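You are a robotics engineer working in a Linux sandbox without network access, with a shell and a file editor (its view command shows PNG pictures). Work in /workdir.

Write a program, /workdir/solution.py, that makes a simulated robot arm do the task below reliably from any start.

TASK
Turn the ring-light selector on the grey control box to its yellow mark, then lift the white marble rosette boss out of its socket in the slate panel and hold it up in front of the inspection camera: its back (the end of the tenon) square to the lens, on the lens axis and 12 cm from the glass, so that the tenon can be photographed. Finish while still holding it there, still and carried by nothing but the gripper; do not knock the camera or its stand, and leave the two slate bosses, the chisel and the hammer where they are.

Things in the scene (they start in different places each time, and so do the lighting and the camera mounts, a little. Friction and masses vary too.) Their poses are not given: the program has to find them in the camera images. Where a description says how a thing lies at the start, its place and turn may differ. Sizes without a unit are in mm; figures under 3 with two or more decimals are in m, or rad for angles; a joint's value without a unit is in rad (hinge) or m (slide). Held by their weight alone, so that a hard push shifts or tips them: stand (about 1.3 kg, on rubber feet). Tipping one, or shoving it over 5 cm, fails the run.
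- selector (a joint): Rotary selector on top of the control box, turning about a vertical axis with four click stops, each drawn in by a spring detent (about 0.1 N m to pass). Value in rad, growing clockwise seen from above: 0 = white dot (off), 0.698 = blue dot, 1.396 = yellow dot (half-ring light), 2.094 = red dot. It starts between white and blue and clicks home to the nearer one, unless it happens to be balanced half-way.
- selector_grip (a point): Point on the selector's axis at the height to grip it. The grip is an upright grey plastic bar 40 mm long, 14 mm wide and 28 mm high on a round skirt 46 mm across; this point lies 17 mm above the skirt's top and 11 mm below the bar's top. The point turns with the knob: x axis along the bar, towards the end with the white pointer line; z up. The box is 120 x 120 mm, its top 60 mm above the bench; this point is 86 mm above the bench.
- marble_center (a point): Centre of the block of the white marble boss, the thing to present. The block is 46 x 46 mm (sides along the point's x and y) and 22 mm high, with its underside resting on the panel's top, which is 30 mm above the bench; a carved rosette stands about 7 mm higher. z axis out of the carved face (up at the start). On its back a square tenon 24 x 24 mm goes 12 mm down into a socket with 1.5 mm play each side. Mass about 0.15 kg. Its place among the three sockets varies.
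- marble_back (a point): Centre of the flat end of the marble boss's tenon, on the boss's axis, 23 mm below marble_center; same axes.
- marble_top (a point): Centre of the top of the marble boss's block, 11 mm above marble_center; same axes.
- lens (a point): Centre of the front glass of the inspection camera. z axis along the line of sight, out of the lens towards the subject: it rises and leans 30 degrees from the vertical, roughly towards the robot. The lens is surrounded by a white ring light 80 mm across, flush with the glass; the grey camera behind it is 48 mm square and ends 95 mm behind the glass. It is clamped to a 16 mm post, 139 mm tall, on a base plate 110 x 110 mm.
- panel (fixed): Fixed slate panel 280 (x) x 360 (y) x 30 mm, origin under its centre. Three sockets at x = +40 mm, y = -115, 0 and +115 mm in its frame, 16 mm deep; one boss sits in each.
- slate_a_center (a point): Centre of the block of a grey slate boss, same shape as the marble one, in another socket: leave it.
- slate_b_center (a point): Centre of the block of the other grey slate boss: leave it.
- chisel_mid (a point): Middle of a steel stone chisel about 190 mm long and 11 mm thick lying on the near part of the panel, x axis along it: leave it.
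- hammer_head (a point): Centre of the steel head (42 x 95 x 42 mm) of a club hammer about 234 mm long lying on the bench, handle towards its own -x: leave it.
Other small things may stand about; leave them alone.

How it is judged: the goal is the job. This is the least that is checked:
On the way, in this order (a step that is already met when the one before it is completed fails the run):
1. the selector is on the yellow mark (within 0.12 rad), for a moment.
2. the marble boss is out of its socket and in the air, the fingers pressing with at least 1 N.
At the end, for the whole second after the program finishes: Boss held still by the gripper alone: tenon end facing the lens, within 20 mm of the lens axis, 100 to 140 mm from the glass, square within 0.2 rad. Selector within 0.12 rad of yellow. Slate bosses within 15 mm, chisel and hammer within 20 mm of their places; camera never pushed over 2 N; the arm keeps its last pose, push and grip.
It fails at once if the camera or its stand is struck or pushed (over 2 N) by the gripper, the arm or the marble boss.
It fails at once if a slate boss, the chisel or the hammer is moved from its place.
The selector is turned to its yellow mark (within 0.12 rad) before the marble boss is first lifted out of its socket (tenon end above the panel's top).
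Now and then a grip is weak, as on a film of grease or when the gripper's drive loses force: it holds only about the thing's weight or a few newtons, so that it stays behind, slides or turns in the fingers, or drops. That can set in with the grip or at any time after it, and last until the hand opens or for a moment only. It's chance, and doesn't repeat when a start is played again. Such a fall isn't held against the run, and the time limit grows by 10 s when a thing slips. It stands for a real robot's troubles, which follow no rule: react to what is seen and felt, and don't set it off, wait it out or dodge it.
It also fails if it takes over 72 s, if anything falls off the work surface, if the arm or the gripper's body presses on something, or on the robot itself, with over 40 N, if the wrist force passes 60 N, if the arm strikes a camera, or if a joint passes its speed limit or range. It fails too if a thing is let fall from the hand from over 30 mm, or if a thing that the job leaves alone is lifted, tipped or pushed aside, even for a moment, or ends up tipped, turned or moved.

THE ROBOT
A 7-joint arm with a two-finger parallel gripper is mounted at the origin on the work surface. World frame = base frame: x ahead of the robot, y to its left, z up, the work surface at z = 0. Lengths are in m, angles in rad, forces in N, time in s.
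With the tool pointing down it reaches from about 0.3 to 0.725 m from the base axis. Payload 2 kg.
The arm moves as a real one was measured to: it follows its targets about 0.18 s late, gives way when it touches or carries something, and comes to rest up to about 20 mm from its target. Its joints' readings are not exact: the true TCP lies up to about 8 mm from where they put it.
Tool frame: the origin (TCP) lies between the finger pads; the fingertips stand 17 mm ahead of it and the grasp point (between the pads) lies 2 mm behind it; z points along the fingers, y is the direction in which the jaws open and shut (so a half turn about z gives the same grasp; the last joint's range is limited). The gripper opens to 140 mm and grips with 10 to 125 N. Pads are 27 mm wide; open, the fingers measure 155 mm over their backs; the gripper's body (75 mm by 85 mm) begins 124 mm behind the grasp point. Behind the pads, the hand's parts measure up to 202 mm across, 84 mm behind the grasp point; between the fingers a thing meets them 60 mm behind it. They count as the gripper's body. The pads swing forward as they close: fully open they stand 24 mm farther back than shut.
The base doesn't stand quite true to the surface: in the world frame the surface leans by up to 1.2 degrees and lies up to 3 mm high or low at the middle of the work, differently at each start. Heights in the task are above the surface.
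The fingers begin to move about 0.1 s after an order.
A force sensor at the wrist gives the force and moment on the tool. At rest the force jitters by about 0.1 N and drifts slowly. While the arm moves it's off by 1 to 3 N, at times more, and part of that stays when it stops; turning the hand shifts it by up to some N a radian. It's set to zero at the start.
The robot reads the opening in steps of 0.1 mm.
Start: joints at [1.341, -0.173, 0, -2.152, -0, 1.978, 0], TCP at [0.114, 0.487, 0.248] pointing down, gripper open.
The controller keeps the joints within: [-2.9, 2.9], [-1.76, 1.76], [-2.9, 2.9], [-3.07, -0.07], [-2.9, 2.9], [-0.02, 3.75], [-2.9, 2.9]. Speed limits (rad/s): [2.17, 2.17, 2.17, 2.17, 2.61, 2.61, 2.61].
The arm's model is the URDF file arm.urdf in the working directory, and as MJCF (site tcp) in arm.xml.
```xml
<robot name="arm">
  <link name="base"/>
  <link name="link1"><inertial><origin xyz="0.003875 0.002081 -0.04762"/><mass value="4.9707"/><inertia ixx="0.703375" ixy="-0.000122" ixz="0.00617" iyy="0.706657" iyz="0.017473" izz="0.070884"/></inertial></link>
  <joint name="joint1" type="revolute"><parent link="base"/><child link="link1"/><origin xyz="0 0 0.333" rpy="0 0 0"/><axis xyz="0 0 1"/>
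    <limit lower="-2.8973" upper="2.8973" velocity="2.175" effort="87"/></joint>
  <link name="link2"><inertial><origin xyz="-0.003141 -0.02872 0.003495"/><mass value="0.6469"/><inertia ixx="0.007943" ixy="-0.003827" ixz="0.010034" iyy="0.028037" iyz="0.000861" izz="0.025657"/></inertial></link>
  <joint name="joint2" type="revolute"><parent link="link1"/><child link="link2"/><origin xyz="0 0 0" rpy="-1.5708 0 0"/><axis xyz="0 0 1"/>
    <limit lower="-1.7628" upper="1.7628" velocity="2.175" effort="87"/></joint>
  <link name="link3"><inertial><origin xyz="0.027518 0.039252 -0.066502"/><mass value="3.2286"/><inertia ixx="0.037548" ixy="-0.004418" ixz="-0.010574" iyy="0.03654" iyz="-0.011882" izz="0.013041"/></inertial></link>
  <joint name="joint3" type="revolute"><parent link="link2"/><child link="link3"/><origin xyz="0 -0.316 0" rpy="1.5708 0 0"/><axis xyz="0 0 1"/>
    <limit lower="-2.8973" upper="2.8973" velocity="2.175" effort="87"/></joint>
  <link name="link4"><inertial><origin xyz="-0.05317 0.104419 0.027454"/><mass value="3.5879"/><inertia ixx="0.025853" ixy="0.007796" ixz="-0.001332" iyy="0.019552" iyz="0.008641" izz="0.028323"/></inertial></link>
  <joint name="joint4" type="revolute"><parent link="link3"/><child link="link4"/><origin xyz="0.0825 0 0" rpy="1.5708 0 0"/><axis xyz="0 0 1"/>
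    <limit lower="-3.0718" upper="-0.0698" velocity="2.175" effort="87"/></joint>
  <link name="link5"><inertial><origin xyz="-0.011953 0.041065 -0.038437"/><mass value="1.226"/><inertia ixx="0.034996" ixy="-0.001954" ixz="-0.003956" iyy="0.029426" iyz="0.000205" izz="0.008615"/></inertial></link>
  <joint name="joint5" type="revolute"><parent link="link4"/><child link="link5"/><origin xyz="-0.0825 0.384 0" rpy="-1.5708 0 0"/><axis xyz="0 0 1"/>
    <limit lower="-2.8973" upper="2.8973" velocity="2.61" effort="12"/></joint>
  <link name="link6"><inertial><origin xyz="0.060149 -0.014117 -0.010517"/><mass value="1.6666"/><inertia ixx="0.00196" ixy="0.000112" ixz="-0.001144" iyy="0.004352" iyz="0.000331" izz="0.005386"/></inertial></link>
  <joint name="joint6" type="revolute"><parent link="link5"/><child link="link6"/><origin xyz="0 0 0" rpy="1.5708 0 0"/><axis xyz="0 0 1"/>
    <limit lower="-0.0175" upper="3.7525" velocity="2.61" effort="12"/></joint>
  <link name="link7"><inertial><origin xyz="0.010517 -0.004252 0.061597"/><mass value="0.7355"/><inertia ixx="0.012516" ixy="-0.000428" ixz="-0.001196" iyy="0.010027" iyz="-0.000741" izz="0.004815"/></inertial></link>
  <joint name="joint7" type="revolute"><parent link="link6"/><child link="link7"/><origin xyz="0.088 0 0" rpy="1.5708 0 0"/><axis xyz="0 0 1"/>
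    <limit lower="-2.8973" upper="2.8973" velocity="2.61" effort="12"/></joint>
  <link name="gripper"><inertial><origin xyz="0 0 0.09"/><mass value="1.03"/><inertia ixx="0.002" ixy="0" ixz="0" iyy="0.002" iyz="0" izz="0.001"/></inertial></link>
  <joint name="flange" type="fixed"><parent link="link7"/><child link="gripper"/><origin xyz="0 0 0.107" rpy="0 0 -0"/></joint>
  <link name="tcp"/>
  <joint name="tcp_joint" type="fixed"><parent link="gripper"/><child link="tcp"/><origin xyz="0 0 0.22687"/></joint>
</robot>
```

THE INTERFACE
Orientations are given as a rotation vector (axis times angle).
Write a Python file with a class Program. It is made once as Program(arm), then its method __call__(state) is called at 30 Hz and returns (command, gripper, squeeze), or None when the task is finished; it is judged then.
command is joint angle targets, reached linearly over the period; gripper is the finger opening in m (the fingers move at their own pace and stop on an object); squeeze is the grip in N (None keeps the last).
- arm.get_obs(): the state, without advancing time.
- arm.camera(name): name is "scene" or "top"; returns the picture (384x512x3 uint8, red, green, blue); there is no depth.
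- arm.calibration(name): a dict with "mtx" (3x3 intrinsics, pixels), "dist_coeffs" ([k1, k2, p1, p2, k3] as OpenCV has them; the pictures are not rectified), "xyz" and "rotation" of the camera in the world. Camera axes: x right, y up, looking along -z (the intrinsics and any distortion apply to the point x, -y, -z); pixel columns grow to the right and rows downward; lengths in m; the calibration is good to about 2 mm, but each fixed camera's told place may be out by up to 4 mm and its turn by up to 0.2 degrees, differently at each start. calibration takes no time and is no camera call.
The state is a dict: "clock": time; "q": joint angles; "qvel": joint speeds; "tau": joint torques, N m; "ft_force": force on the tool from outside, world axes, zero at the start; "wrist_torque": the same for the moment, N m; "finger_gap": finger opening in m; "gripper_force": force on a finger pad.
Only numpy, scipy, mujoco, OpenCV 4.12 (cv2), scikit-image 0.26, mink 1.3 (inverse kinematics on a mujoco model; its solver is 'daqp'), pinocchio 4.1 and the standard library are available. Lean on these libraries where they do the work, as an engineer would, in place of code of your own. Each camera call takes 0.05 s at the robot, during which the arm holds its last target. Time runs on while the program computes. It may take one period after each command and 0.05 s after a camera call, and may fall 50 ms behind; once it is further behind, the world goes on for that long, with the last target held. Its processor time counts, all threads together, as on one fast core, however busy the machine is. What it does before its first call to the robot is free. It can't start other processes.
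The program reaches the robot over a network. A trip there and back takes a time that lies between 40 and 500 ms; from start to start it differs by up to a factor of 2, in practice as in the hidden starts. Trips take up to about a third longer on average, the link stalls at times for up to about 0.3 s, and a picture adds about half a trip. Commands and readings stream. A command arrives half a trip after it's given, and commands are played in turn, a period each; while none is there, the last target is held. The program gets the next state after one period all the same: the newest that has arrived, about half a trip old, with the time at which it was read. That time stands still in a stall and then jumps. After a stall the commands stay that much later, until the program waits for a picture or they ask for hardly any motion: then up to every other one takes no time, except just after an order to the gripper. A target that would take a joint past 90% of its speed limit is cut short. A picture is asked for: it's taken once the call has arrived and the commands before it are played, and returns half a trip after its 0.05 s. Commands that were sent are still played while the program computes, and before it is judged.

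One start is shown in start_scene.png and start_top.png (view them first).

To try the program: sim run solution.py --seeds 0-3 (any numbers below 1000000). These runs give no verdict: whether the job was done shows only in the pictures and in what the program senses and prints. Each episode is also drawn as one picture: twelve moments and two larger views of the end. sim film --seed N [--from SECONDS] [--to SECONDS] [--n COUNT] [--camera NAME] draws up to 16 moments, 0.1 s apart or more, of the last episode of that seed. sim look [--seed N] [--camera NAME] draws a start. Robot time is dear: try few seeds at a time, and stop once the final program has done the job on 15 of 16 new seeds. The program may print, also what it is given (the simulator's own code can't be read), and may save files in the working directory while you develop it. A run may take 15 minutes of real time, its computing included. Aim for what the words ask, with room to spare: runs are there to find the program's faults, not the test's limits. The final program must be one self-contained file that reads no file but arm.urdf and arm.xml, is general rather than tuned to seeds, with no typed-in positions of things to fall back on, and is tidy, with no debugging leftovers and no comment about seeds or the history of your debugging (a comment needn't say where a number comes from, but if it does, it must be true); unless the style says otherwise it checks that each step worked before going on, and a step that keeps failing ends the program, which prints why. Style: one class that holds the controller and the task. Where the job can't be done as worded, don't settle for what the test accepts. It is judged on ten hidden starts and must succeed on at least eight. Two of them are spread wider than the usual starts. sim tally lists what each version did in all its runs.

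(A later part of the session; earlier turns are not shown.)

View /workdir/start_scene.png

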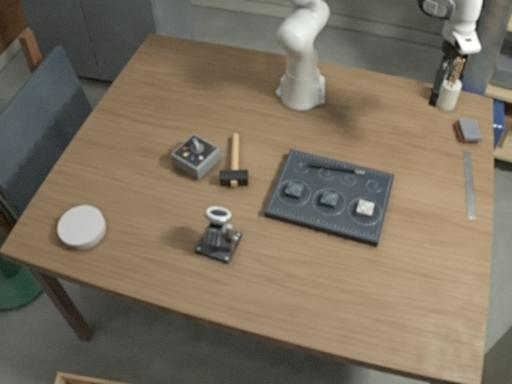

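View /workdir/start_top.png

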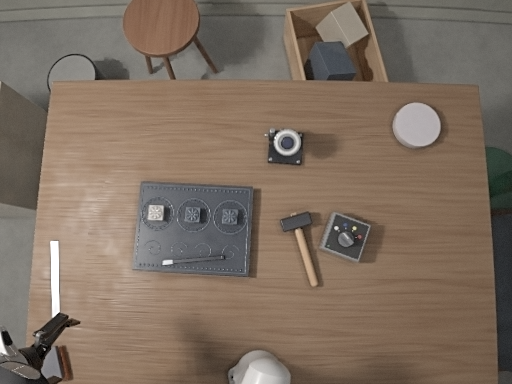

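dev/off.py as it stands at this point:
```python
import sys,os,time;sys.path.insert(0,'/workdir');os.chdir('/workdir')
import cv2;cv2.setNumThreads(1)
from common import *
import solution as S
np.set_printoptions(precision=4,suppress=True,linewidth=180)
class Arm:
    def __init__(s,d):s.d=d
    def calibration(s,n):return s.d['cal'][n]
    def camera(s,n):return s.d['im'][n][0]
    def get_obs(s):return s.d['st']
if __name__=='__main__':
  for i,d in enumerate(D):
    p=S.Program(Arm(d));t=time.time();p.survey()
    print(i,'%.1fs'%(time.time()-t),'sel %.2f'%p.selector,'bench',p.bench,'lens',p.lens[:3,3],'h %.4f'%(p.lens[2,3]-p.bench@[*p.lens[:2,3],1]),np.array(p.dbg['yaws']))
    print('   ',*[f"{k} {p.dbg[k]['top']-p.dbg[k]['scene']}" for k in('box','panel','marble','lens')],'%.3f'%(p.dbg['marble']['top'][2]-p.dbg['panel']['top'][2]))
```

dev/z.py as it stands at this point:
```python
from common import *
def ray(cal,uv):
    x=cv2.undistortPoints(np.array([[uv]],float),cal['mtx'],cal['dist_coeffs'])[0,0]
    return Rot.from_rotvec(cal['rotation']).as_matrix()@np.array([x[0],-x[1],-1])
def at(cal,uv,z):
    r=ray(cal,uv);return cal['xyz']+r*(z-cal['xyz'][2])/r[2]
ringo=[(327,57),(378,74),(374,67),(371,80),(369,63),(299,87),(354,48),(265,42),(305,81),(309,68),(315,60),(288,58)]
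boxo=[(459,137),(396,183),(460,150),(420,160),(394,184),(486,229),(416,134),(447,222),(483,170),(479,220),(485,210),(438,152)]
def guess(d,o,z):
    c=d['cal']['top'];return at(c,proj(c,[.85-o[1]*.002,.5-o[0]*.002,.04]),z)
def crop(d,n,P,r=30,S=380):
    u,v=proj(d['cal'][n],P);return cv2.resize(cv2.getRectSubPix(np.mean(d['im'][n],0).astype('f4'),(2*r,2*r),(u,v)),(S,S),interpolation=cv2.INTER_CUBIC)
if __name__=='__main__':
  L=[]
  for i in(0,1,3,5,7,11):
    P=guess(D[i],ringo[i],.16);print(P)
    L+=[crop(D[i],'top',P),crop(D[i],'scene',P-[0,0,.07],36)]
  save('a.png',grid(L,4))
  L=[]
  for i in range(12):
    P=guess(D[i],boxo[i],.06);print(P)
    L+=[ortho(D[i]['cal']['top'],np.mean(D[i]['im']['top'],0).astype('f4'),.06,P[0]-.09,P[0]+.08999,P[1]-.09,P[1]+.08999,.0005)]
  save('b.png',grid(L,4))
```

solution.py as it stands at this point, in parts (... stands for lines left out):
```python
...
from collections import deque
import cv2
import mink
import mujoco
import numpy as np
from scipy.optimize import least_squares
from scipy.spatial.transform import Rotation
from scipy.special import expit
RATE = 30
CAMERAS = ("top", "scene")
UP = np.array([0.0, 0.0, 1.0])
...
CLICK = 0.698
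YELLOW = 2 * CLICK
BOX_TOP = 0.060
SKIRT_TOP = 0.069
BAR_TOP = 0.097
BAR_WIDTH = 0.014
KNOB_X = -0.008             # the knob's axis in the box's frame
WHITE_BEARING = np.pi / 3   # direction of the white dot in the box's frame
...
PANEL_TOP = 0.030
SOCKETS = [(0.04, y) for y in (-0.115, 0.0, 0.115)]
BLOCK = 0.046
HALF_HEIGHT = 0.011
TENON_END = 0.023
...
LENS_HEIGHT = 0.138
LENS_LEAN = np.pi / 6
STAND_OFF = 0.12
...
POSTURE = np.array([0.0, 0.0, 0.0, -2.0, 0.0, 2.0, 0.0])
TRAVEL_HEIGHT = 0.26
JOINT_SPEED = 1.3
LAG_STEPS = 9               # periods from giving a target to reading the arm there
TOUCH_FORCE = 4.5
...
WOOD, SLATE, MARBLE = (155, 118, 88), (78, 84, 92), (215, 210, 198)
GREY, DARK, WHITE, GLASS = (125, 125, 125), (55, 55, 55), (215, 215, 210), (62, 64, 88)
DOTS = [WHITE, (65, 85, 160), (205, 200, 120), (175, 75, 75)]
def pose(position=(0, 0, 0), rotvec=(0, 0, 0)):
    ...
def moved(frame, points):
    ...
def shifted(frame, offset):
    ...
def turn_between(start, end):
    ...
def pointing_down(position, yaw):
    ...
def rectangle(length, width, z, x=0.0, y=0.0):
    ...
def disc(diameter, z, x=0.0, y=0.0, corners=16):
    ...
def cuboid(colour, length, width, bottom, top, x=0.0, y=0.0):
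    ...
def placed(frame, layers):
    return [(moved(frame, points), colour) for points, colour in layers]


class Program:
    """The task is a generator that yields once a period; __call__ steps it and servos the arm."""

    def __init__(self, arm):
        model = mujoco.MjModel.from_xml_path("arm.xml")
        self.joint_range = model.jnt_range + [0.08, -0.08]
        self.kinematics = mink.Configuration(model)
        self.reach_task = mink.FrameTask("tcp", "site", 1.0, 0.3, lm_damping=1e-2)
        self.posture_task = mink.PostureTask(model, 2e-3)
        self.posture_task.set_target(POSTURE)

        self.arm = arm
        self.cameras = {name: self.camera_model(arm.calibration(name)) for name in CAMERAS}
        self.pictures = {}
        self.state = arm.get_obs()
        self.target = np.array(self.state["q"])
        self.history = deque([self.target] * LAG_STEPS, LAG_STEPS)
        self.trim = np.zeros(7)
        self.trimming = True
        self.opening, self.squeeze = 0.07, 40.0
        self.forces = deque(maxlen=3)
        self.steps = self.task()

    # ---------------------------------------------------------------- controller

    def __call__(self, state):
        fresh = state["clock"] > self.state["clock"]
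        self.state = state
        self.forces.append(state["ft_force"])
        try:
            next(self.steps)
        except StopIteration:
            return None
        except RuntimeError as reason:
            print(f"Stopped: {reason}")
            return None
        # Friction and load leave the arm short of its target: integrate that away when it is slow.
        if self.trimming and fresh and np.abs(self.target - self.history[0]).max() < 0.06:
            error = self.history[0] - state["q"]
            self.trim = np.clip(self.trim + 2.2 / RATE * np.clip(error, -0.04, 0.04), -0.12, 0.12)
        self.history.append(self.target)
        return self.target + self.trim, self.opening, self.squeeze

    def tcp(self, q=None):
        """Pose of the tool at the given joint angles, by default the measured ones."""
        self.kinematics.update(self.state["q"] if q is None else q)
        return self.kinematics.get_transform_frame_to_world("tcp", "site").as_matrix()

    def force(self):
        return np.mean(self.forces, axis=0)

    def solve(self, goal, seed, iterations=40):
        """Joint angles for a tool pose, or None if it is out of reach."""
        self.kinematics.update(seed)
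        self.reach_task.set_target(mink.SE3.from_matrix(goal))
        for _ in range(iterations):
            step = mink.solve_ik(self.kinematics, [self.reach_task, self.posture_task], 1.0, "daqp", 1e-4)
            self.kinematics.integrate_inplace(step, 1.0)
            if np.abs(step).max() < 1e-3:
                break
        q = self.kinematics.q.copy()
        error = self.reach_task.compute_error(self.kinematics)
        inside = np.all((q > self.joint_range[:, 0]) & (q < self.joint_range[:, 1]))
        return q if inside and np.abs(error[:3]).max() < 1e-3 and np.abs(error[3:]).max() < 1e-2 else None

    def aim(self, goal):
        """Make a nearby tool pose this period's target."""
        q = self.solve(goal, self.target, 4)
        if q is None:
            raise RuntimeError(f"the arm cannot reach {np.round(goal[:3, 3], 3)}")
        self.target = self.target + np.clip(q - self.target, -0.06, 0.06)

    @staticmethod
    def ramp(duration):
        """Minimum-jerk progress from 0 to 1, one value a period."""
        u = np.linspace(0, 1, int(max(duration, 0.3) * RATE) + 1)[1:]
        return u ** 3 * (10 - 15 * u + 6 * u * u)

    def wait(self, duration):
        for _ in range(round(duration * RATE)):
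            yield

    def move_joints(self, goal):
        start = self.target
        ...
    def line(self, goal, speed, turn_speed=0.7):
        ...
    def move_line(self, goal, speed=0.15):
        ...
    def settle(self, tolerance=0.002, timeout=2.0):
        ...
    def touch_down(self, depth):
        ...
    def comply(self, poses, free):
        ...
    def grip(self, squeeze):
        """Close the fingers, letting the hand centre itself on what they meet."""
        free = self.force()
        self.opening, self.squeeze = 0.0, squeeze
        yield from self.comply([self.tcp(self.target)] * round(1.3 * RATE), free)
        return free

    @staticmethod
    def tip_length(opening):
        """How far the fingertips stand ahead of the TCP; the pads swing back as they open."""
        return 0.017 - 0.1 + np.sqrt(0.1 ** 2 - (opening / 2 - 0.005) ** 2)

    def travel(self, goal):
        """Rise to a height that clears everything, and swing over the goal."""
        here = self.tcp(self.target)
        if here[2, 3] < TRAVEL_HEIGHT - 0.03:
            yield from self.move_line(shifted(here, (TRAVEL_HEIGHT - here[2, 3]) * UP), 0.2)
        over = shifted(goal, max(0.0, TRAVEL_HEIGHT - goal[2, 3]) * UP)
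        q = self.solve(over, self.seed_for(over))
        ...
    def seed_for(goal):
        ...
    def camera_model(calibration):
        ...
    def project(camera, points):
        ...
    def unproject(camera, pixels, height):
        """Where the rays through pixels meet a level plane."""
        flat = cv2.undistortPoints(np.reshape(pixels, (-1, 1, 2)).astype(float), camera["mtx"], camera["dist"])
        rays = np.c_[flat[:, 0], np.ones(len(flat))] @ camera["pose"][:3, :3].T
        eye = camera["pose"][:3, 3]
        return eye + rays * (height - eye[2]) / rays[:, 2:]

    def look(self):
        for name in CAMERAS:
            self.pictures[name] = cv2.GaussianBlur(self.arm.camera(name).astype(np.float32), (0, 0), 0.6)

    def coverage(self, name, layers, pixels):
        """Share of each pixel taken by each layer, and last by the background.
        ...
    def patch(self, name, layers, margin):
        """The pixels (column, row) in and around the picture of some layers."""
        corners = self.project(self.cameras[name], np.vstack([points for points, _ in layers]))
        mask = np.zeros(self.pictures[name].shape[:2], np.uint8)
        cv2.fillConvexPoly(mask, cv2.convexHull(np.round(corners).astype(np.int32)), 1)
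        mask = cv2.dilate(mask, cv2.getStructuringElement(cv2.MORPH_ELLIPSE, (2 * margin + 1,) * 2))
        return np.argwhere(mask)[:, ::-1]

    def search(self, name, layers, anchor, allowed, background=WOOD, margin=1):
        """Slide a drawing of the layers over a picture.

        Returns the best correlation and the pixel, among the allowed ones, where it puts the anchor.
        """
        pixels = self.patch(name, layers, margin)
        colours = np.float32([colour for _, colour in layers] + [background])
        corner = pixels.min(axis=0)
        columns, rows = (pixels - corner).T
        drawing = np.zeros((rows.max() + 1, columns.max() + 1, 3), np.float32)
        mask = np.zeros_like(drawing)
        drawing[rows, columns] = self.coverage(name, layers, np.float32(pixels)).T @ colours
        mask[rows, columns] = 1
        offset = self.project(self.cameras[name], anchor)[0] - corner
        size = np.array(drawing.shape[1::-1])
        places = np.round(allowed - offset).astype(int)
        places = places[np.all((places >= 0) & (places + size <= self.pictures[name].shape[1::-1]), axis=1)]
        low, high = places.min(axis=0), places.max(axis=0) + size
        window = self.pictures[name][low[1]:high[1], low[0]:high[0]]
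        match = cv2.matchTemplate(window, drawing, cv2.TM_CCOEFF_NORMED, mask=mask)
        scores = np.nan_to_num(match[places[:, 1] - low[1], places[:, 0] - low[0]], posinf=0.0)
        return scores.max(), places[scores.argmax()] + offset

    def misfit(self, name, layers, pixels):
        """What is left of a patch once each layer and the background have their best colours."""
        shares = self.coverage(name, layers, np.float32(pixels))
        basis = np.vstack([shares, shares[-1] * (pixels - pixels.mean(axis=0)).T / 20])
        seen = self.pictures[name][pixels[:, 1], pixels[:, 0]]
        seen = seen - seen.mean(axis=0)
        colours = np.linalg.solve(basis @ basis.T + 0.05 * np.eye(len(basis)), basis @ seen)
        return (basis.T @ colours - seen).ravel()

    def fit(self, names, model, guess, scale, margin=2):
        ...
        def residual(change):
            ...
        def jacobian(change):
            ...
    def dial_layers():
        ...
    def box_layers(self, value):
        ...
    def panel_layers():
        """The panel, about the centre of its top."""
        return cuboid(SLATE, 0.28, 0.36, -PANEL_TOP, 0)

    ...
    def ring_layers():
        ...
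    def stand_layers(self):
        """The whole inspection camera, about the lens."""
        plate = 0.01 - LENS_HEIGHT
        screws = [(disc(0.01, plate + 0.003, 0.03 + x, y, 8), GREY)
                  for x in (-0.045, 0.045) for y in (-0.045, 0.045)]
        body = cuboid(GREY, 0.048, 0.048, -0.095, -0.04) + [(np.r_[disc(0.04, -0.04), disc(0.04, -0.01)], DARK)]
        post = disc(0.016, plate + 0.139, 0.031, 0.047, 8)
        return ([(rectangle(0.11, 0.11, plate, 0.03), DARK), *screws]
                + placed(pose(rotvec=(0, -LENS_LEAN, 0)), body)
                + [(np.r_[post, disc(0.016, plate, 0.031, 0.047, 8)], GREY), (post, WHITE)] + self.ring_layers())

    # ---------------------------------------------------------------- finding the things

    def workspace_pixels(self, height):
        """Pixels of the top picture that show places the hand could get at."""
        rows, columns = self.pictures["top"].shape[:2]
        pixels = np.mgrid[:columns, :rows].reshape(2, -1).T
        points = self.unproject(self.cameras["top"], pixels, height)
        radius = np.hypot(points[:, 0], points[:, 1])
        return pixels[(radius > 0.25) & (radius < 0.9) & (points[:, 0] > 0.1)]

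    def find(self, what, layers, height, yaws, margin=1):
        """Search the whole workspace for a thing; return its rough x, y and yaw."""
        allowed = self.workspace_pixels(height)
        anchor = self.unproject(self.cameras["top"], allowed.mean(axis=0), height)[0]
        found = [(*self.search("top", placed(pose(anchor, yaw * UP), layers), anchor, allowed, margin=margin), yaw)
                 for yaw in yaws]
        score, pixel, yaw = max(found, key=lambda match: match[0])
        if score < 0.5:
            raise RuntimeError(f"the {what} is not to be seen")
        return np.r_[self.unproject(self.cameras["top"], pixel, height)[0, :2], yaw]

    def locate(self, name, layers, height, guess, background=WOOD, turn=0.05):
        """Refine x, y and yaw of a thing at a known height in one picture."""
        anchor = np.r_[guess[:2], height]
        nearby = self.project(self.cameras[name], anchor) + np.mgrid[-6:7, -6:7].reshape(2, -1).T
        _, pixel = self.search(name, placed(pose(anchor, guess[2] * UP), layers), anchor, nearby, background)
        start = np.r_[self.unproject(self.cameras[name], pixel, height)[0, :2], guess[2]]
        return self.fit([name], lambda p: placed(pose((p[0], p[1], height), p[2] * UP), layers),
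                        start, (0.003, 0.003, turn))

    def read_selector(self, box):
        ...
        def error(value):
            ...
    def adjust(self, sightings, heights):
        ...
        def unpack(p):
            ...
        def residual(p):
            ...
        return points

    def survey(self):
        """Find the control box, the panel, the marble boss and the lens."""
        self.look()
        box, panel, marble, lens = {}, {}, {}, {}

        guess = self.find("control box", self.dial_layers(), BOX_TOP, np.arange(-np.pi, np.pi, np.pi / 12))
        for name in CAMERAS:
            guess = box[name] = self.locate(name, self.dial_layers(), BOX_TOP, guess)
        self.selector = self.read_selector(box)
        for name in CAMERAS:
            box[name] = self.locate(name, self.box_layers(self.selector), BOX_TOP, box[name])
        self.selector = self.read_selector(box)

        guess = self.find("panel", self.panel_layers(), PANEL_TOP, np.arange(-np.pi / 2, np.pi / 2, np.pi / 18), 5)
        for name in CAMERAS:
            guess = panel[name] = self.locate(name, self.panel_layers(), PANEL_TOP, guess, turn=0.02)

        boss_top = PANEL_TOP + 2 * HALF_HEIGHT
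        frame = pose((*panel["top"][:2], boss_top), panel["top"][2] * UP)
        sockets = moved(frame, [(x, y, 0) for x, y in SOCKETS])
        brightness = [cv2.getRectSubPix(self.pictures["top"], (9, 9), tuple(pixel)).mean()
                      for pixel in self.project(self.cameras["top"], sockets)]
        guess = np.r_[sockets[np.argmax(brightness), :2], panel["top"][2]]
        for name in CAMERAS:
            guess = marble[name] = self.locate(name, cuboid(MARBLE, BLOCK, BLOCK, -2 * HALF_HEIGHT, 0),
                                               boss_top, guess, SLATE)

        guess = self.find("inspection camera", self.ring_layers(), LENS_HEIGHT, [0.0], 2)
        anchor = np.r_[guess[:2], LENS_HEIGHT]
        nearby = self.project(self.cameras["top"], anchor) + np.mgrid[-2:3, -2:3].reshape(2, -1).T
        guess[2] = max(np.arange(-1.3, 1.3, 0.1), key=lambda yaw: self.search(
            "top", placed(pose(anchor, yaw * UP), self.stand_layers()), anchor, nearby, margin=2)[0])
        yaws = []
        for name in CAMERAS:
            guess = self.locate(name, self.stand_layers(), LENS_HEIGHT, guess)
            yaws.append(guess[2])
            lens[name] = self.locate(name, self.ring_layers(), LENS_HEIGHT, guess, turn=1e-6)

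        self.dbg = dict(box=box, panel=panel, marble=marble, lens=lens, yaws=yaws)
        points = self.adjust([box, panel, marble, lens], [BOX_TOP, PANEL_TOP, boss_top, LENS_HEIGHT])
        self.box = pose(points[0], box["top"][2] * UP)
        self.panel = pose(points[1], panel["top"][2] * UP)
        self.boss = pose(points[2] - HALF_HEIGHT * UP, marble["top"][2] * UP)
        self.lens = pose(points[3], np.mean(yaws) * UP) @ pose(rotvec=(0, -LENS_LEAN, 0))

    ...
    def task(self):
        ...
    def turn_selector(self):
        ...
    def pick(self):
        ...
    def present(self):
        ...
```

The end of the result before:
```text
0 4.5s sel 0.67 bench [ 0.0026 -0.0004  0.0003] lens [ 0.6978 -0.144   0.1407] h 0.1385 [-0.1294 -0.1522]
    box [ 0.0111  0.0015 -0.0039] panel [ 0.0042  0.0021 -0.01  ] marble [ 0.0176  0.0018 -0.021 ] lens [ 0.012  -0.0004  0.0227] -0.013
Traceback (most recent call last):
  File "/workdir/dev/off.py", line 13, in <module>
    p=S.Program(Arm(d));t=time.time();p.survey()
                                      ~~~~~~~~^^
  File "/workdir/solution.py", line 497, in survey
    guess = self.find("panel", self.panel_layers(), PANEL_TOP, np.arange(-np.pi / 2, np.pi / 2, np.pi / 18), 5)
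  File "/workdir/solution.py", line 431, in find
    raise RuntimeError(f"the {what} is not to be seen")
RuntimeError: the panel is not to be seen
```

```bash
cd /workdir; python - <<'E'
s=open('solution.py').read()
a=s.index('    def search(');b=s.index('    def misfit(')
s=s[:a]+'''    def search(self, name, layers, anchor, allowed, background=WOOD, margin=1, shrink=1):
        """Slide a drawing of the layers over a picture, both made `shrink` times smaller.

        Returns the best correlation and the pixel, among the allowed ones, where it puts the anchor.
        """
        pixels = self.patch(name, layers, margin)
        colours = np.float32([colour for _, colour in layers] + [background])
        corner = pixels.min(axis=0)
        columns, rows = (pixels - corner).T
        drawing = np.full((rows.max() + 1, columns.max() + 1, 3), background, np.float32)
        drawing[rows, columns] = self.coverage(name, layers, np.float32(pixels)).T @ colours
        mask = np.zeros(drawing.shape[:2], np.float32)
        mask[rows, columns] = 1
        picture, drawing, mask = (cv2.resize(image, None, fx=1 / shrink, fy=1 / shrink, interpolation=cv2.INTER_AREA)
                                  for image in (self.pictures[name], drawing, mask))
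        offset = self.project(self.cameras[name], anchor)[0] - corner
        size = np.array(drawing.shape[1::-1])
        places = np.round((allowed - offset) / shrink).astype(int)
        places = places[np.all((places >= 0) & (places + size <= picture.shape[1::-1]), axis=1)]
        if not len(places):
            return 0.0, allowed[0]
        low, high = places.min(axis=0), places.max(axis=0) + size
        match = cv2.matchTemplate(picture[low[1]:high[1], low[0]:high[0]], drawing, cv2.TM_CCOEFF_NORMED, mask=mask)
        scores = np.nan_to_num(match[places[:, 1] - low[1], places[:, 0] - low[0]], posinf=0.0)
        return scores.max(), places[scores.argmax()] * shrink + offset

'''+s[b:]
s=s.replace('''def workspace_pixels(self, height):''','''def workspace_pixels(self, height, spacing):''').replace("np.mgrid[:columns, :rows]","np.mgrid[:columns:spacing, :rows:spacing]")
s=s.replace("height, yaws, margin=1):","height, yaws, margin, shrink):").replace("self.workspace_pixels(height)","self.workspace_pixels(height, shrink)")
s=s.replace('''        found = [(*self.search("top", placed(pose(anchor, yaw * UP), layers), anchor, allowed, margin=margin), yaw)
                 for yaw in yaws]''','''        found = [(*self.search("top", placed(pose(anchor, yaw * UP), layers), anchor, allowed, WOOD, margin, shrink),
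                  yaw) for yaw in yaws]''')
s=s.replace("        if score < 0.5:","        print(what, round(float(score),2), end=' ')\n        if score < 0.4:")
s=s.replace("np.pi / 12))","np.pi / 16), 2, 2)").replace("np.pi / 18), 5)","np.pi / 24), 12, 4)").replace("[0.0], 2)","[0.0], 2, 1)")
s=s.replace('''    @staticmethod
    def ring_layers''','''    @staticmethod
    def carving_layers():
        """A boss seated in its socket, about the centre of its top."""
        return cuboid(MARBLE, BLOCK, BLOCK, -2 * HALF_HEIGHT, 0) + [(np.r_[disc(0.04, 0), disc(0.03, 0.005)], MARBLE)]

    @staticmethod
    def ring_layers''').replace('''cuboid(MARBLE, BLOCK, BLOCK, -2 * HALF_HEIGHT, 0),
                                               boss_top''','self.carving_layers(), boss_top')
open('solution.py','w').write(s)
E
cd dev;export OMP_NUM_THREADS=1 OPENBLAS_NUM_THREADS=1; python off.py
```

```text
control box 0.65 panel 0.71 inspection camera 0.81 0 2.2s sel 0.67 bench [ 0.0051 -0.0055 -0.0025] lens [ 0.6999 -0.1435  0.1411] h 0.1393 [-0.1294 -0.1522]
    box [ 0.0111  0.0015 -0.0039] panel [-0.0009 -0.0206 -0.0119] marble [ 0.0149 -0.0001 -0.016 ] lens [ 0.012  -0.0004  0.0227] 0.001
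control box 0.72 panel 0.66 inspection camera 0.82 1 2.0s sel 0.67 bench [ 0.0016 -0.02   -0.0041] lens [ 0.6795 -0.2331  0.1387] h 0.1370 [-0.2918 -0.1662]
    box [-0.0047  0.0081 -0.006 ] panel [-0.0246  0.0004 -0.025 ] marble [-0.008   0.0077  0.0038] lens [-0.0089  0.005  -0.1256] 0.028
control box 0.61 panel 0.74 inspection camera 0.81 2 2.0s sel 0.63 bench [-0.0007  0.017   0.0018] lens [ 0.685  -0.2198  0.1347] h 0.1371 [-0.5009 -0.4588]
    box [-0.0005 -0.0098 -0.0161] panel [ 0.0105 -0.0152 -0.0059] marble [ 0.0115 -0.0077 -0.0073] lens [ 0.0008 -0.01   -0.0421] 0.014
control box 0.71 panel 0.73 inspection camera 0.81 3 2.3s sel 0.59 bench [-0.0002  0.0032 -0.0004] lens [ 0.6624 -0.2193  0.1366] h 0.1378 [-0.483  -0.4741]
    box [-0.0034 -0.0027 -0.0003] panel [ 0.0013 -0.0083 -0.0004] marble [-0.0014 -0.0034 -0.0462] lens [-0.0025 -0.0037 -0.0088] -0.018
control box 0.69 panel 0.74 inspection camera 0.83 4 2.3s sel 0.54 bench [-0.0043 -0.0067  0.0025] lens [ 0.6945 -0.2193  0.1381] h 0.1372 [-0.362  -0.2897]
    box [ 0.0128  0.0092 -0.0052] panel [ 0.0067 -0.0085  0.0054] marble [ 0.0092  0.0077 -0.0182] lens [ 0.0062  0.0051 -0.0723] -0.012
control box 0.67 panel 0.66 inspection camera 0.75 5 2.1s sel 0.06 bench [ 0.0041  0.0027 -0.0028] lens [ 0.6508 -0.0919  0.1374] h 0.1378 [0.0069 0.0241]
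    box [-0.0057  0.0084 -0.0124] panel [-0.0121  0.0009 -0.0033] marble [ 0.006   0.0044 -0.001 ] lens [-0.0039  0.003  -0.0173] 0.008
control box 0.69 panel 0.69 inspection camera 0.76 6 2.2s sel 0.67 bench [-0.0054  0.014   0.0032] lens [ 0.7241 -0.1916  0.1328] h 0.1362 [-0.4296 -0.3918]
    box [-0.0047 -0.0004 -0.0035] panel [ 0.0146 -0.007   0.0038] marble [-0.0042 -0.0012 -0.0037] lens [-0.0075 -0.0015 -0.0377] 0.000
control box 0.73 panel 0.73 inspection camera 0.78 7 2.1s sel 0.63 bench [ 0.0017  0.0082 -0.0004] lens [ 0.7268 -0.0283  0.1389] h 0.1383 [-0.1846 -0.1865]
    box [ 0.0057 -0.003  -0.0127] panel [ 0.0143 -0.0097 -0.0068] marble [ 0.0119 -0.007  -0.0397] lens [ 0.0086 -0.0039  0.0019] -0.006
control box 0.72 panel 0.65 inspection camera 0.81 8 2.1s sel -0.07 bench [-0.0011 -0.0144 -0.002 ] lens [ 0.6631 -0.0978  0.1381] h 0.1394 [-0.1847 -0.1753]
    box [-0.0051 -0.0015 -0.0029] panel [-0.0086 -0.0242  0.0054] marble [-0.0306 -0.0059  0.0078] lens [-0.0072 -0.0045 -0.0094] -0.060
control box 0.73 panel 0.73 inspection camera 0.77 9 2.3s sel 0.59 bench [ 0.0052 -0.0173 -0.0047] lens [ 0.6842 -0.1035  0.1391] h 0.1384 [-0.5422 -0.4858]
    box [ 0.0076 -0.0033  0.0034] panel [-0.0098 -0.0158  0.0036] marble [ 0.0038 -0.0027 -0.0105] lens [ 0.0029 -0.0052 -0.0565] 0.007
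control box 0.7 panel 0.7 inspection camera 0.83 10 2.3s sel -0.03 bench [-0.0033  0.0046  0.0008] lens [ 0.7037 -0.1165  0.1349] h 0.1370 [-0.1331 -0.172 ]
    box [-0.0029 -0.0049 -0.005 ] panel [ 0.0033 -0.0132  0.0064] marble [-0.0009 -0.0074 -0.0218] lens [-0.0044 -0.0078  0.0389] -0.027
control box 0.69 panel 0.75 inspection camera 0.78 11 2.2s sel 0.02 bench [ 0.0084 -0.0146 -0.0062] lens [ 0.7    -0.069   0.1395] h 0.1388 [-0.4784 -0.4442]
    box [-0.0007  0.0027  0.0029] panel [-0.0297 -0.0054 -0.0071] marble [-0.0051  0.0013 -0.0106] lens [-0.0033  0.0008 -0.0342] -0.015
```

```bash
cd /workdir/dev;export OMP_NUM_THREADS=1 OPENBLAS_NUM_THREADS=1; cat > t4.py <<'E'
from off import *
from z import guess,ringo
from solution import *
def stand(p,s):
    h,bx,by,bo,px,py,ph,th=s;plate=th-h
    screws=[(disc(.01,plate+.003,bx+x,by+y,8),GREY) for x in(-bo,bo) for y in(-bo,bo)]
    body=[cuboid(GREY,.048,.048,-.095,-.04)[0],(np.r_[disc(.04,-.04),disc(.04,-.01)],DARK)]
    post=disc(.016,ph-h,px,py,8)
    return [cuboid(DARK,.11,.11,-h,plate,bx,by)[0],*screws]+placed(pose(rotvec=(0,-LENS_LEAN,0)),body)+[(np.r_[post,disc(.016,plate,px,py,8)],GREY),(post,WHITE)]+p.ring_layers()
yaw=[-.12,.067,-.46,-.49,-.31,0.03,-.41,-.21,-.13,0.03,-.12,-.43]
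S0=np.array([.138,.02,0,.043,.035,.047,.139,.01])
for it in range(2):
  R={'top':[],'scene':[]}
  for i,d in enumerate(D):
    p=S.Program(Arm(d));p.look();g=np.r_[guess(d,ringo[i],.138)[:2],yaw[i]];o=[]
    for n in CAMERAS:
        g=p.locate(n,p.ring_layers(),.138,g,turn=1e-6)
        y=p.fit([n],lambda x:placed(pose((x[0],x[1],.138),x[2]*UP),stand(p,x[3:])),np.r_[g,S0],[.003,.003,.05,1e-6]+[.003]*5+[1e-6]*2)
        R[n].append(y[3:]);o.append(y[[2,4,5]])
    print(i,*o)
  for n in R:print(n,np.median(R[n],0),np.std(R[n],0))
  S0=(np.median(R['top'],0)+np.median(R['scene'],0))/2
L=[]
for d in D:
    im=cv2.GaussianBlur(d['im']['scene'][0].astype('f4'),(0,0),.6)[60:320];c=(im[...,0]-im[...,2])/(im.sum(2)/1.5+1)
    L.append(np.dstack([c*500+80]*3))
save('dev/a.png',grid(L,3))
E
python t4.py
```

View /workdir/dev/a.png

```text
0 [-0.1042  0.023   0.0006] [-0.0755  0.0201 -0.0032]
1 [-0.0059  0.0131 -0.0021] [ 0.091   0.0177 -0.001 ]
2 [-0.4578  0.0235  0.0003] [-0.3789  0.0227 -0.0032]
3 [-0.4924  0.0247  0.001 ] [-0.466   0.0272 -0.0057]
4 [-0.3097  0.0218 -0.0028] [-0.2565  0.0222 -0.0087]
5 [ 0.0199  0.0217 -0.0015] [ 0.0312  0.0191 -0.0012]
6 [-0.4133  0.0222 -0.0006] [-0.3872  0.0237 -0.0029]
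7 [-0.2016  0.0245  0.0008] [-0.1673  0.0234 -0.0036]
8 [-0.1389  0.0226 -0.0021] [-0.1391  0.0225 -0.0075]
9 [ 0.0347  0.0188 -0.005 ] [ 0.0442  0.0169 -0.0024]
10 [-0.1206  0.0205 -0.0007] [-0.076   0.0198 -0.0043]
11 [-0.4319  0.0241 -0.0016] [-0.3951  0.0229 -0.0062]
top [ 0.138   0.0224 -0.0011  0.0447  0.0325  0.0483  0.139   0.01  ] [0.     0.0031 0.0017 0.001  0.0012 0.0013 0.     0.0001]
scene [ 0.138   0.0223 -0.0034  0.0448  0.033   0.0464  0.139   0.01  ] [0.0001 0.0028 0.0023 0.0014 0.0012 0.002  0.0001 0.    ]
0 [-0.1028  0.023   0.0008] [-0.0637  0.0206 -0.0043]
1 [ 0.0201  0.0144 -0.0016] [ 0.0907  0.0178 -0.0011]
2 [-0.456   0.0234  0.0005] [-0.3755  0.0229 -0.0034]
3 [-0.4941  0.0247  0.0008] [-0.4676  0.0285 -0.0068]
4 [-0.3097  0.0219 -0.0026] [-0.2497  0.0219 -0.01  ]
5 [ 0.0209  0.0219 -0.0017] [ 0.0308  0.0194 -0.0011]
6 [-0.4145  0.0223 -0.0008] [-0.3841  0.024  -0.0032]
7 [-0.2009  0.0246  0.0009] [-0.1628  0.0238 -0.0038]
8 [-0.137   0.0226 -0.0018] [-0.1425  0.0236 -0.0083]
9 [ 0.0361  0.0195 -0.0043] [ 0.0441  0.0171 -0.0023]
10 [-0.1213  0.0207 -0.0006] [-0.0743  0.0209 -0.0054]
11 [-0.4306  0.0243 -0.0013] [-0.3973  0.0228 -0.0065]
top [ 0.138   0.0224 -0.001   0.0448  0.0325  0.0483  0.139   0.01  ] [0.     0.0027 0.0015 0.0008 0.0011 0.0012 0.     0.    ]
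scene [ 0.138   0.0224 -0.004   0.0446  0.0331  0.0465  0.139   0.01  ] [0.0001 0.003  0.0027 0.0018 0.0012 0.002  0.     0.0001]
```

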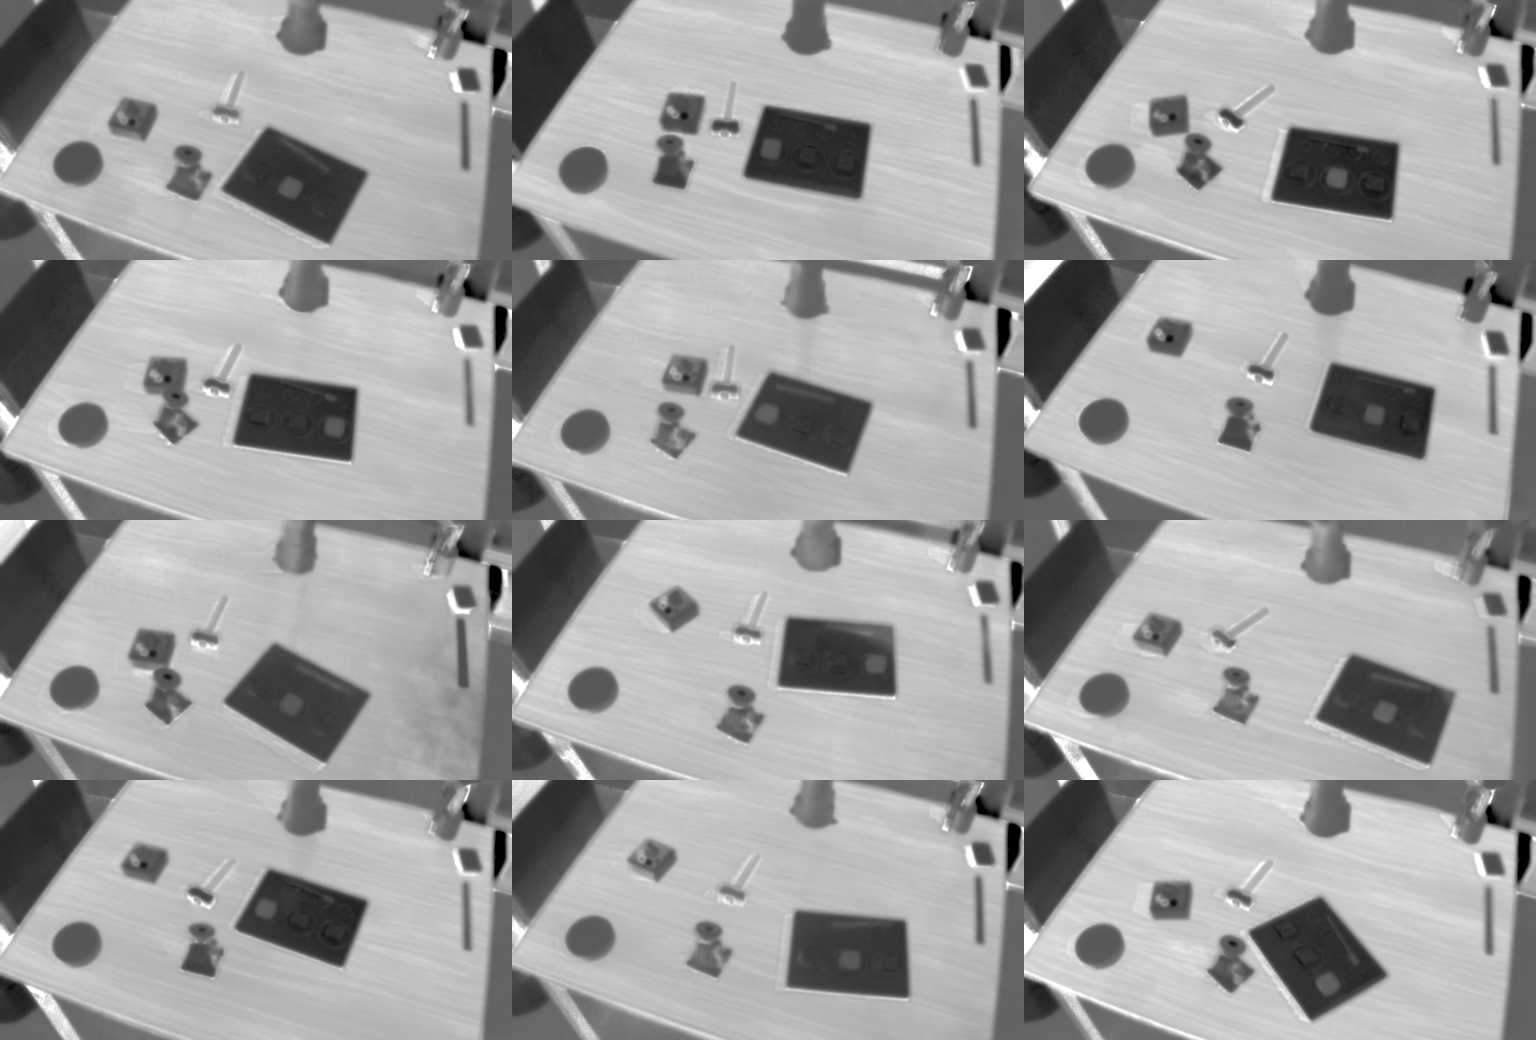

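```bash
cd /workdir; python - <<'E'
s=open('solution.py').read()
s=s.replace('''            self.pictures[name] = cv2.GaussianBlur(self.arm.camera(name).astype(np.float32), (0, 0), 0.6)
''','''            picture = cv2.GaussianBlur(self.arm.camera(name).astype(np.float32), (0, 0), 0.6)
            self.pictures[name] = self.with_warmth(picture)
''')
s=s.replace('''    def look(self):''','''    @staticmethod
    def with_warmth(colours):
        """Add a channel that tells wood from everything else, in light and shade alike."""
        colours = np.asarray(colours, np.float32)
        warmth = 600 * (colours[..., :1] - colours[..., 2:]) / (colours.sum(axis=-1, keepdims=True) + 20)
        return np.concatenate([colours, warmth], axis=-1)

    def look(self):''')
s=s.replace("colours = np.float32([colour for _, colour in layers] + [background])","colours = self.with_warmth([colour for _, colour in layers] + [background])")
s=s.replace("columns.max() + 1, 3), background,","columns.max() + 1, 4), colours[-1],")
s=s.replace("cuboid(SLATE, 0.28, 0.36, -PANEL_TOP, 0)","cuboid(SLATE, 0.28, 0.36, -PANEL_TOP, 0)[:1]")
s=s.replace('''cv2.getRectSubPix(self.pictures["top"], (9, 9)''','''cv2.getRectSubPix(self.pictures["top"][..., 1], (9, 9)''')
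s=s.replace("0.03 + x, y, 8)","0.022 + x, y, 8)").replace("0.139, 0.031, 0.047, 8)","0.129, 0.033, 0.047, 8)").replace("plate, 0.031,","plate, 0.033,")
s=s.replace("body = cuboid(GREY, 0.048, 0.048, -0.095, -0.04) + [(np.r_[disc(0.04, -0.04), disc(0.04, -0.01)], DARK)]","body = [cuboid(DARK, 0.048, 0.048, -0.095, -0.04)[0], (np.r_[disc(0.04, -0.04), disc(0.04, -0.01)], DARK)]")
s=s.replace("[(rectangle(0.11, 0.11, plate, 0.03), DARK), *screws]","[cuboid(DARK, 0.11, 0.11, -LENS_HEIGHT, plate, 0.022)[0], *screws]")
s=s.replace("return cuboid(MARBLE, BLOCK, BLOCK, -2 * HALF_HEIGHT, 0) + [(np.r_[disc(0.04, 0), disc(0.03, 0.005)], MARBLE)]","return [(rectangle(BLOCK, BLOCK, 0), MARBLE)] if 0 else [cuboid(MARBLE, BLOCK, BLOCK, -2 * HALF_HEIGHT, 0)[i] for i in (0, -1)]")
s=s.replace("background=WOOD, turn=0.05):","background=WOOD, turn=0.05, margin=3):").replace("anchor, nearby, background)","anchor, nearby, background, margin)").replace("start, (0.003, 0.003, turn))","start, (0.003, 0.003, turn), margin)")
s=s.replace("guess, turn=0.02)","guess, turn=0.02, margin=5)")
open('solution.py','w').write(s)
E
cd dev;export OMP_NUM_THREADS=1 OPENBLAS_NUM_THREADS=1; python off.py
```

```text
control box 0.64 panel 0.82 inspection camera 0.77 0 2.3s sel 0.67 bench [-0.0026  0.0131  0.0042] lens [ 0.6991 -0.1444  0.1377] h 0.1372 [-0.1059 -0.0914]
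    box [ 0.011   0.0014 -0.0018] panel [ 0.0222  0.0018 -0.0004] marble [ 0.0167 -0.0002 -0.0164] lens [ 0.0118 -0.0002 -0.0144] -0.004
control box 0.75 panel 0.8 inspection camera 0.77 1 2.2s sel 0.67 bench [-0.0051  0.0002  0.0019] lens [ 0.6794 -0.2351  0.1351] h 0.1367 [0.073 0.09 ]
    box [-0.0046  0.008  -0.0097] panel [-0.0063  0.0073  0.0003] marble [-0.0066  0.0081 -0.0101] lens [-0.0095  0.0065 -0.017 ] -0.003
control box 0.65 panel 0.82 inspection camera 0.76 2 2.3s sel 0.63 bench [-0.0014  0.0144  0.0024] lens [ 0.6828 -0.22    0.1356] h 0.1373 [-0.4479 -0.4424]
    box [-0.0004 -0.01   -0.0089] panel [ 0.0089 -0.0046 -0.0017] marble [ 0.0089 -0.0053 -0.0176] lens [ 0.0011 -0.01   -0.0055] 0.006
control box 0.73 panel 0.83 inspection camera 0.76 3 2.3s sel 0.59 bench [ 0.0002  0.0031 -0.0003] lens [ 0.6612 -0.2194  0.1372] h 0.1380 [-0.4909 -0.4691]
    box [-0.0037 -0.0028 -0.    ] panel [-0.0022 -0.0012  0.0026] marble [-0.0009 -0.0016 -0.0292] lens [-0.0026 -0.0035 -0.0218] -0.001
control box 0.69 panel 0.82 inspection camera 0.79 4 2.3s sel 0.54 bench [-0.0067  0.0025  0.0051] lens [ 0.6936 -0.2201  0.1368] h 0.1369 [-0.2968 -0.2684]
    box [ 0.0129  0.0091 -0.0017] panel [0.0123 0.0059 0.0017] marble [ 0.0115  0.0035 -0.0242] lens [ 0.0064  0.0054 -0.0284] -0.002
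control box 0.67 panel 0.78 inspection camera 0.72 5 2.3s sel 0.06 bench [-0.0043  0.0141  0.0019] lens [ 0.6505 -0.0924  0.1348] h 0.1370 [0.0104 0.0353]
    box [-0.0057  0.0083 -0.0104] panel [ 0.0053  0.0073 -0.0092] marble [0.0061 0.0058 0.0047] lens [-0.0035  0.0035 -0.0249] 0.011
control box 0.73 panel 0.81 inspection camera 0.7 6 2.3s sel 0.67 bench [-0.0049  0.0109  0.0029] lens [ 0.7231 -0.1917  0.1339] h 0.1366 [-0.415  -0.3989]
    box [-0.0048 -0.0005 -0.0038] panel [0.0052 0.0001 0.0096] marble [-0.0026 -0.0012 -0.0134] lens [-0.0068 -0.0014 -0.016 ] 0.006
control box 0.73 panel 0.82 inspection camera 0.74 7 2.3s sel 0.67 bench [0.0013 0.0071 0.0003] lens [ 0.7253 -0.0283  0.1393] h 0.1383 [-0.1903 -0.1882]
    box [ 0.0056 -0.0029 -0.0114] panel [ 0.0096 -0.0036 -0.0023] marble [ 0.0128 -0.0037 -0.0334] lens [ 0.0088 -0.0037 -0.0021] 0.000
control box 0.72 panel 0.75 inspection camera 0.74 8 2.3s sel -0.07 bench [-0.0046  0.002   0.0017] lens [ 0.6605 -0.0991  0.1353] h 0.1368 [-0.1274 -0.1392]
    box [-0.0052 -0.0016 -0.0008] panel [-0.0011  0.0011  0.0136] marble [-0.007  -0.0019 -0.0188] lens [-0.0073 -0.0041  0.0118] -0.009
control box 0.74 panel 0.81 inspection camera 0.73 9 2.2s sel 0.59 bench [-0.0069 -0.0026  0.0037] lens [ 0.6827 -0.1059  0.1363] h 0.1370 [0.0346 0.0342]
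    box [ 0.0075 -0.0032  0.0032] panel [ 0.0045 -0.002  -0.0015] marble [ 0.0055 -0.0042 -0.0053] lens [ 0.0018 -0.0056  0.0003] 0.012
control box 0.71 panel 0.78 inspection camera 0.78 10 2.4s sel -0.03 bench [-0.0045  0.005   0.002 ] lens [ 0.7026 -0.1172  0.135 ] h 0.1368 [-0.1081 -0.1036]
    box [-0.003  -0.0049 -0.0033] panel [ 0.0011 -0.0047  0.0081] marble [-0.0002 -0.0051 -0.0271] lens [-0.0046 -0.0073 -0.0045] -0.018
control box 0.69 panel 0.83 inspection camera 0.74 11 2.4s sel 0.02 bench [-0.0028 -0.0031  0.0013] lens [ 0.7003 -0.0694  0.137 ] h 0.1375 [-0.4182 -0.4199]
    box [-0.0007  0.0026  0.0049] panel [-0.0019  0.0021  0.0078] marble [-0.0039  0.0003 -0.0126] lens [-0.0032  0.0007  0.0017] -0.024
```

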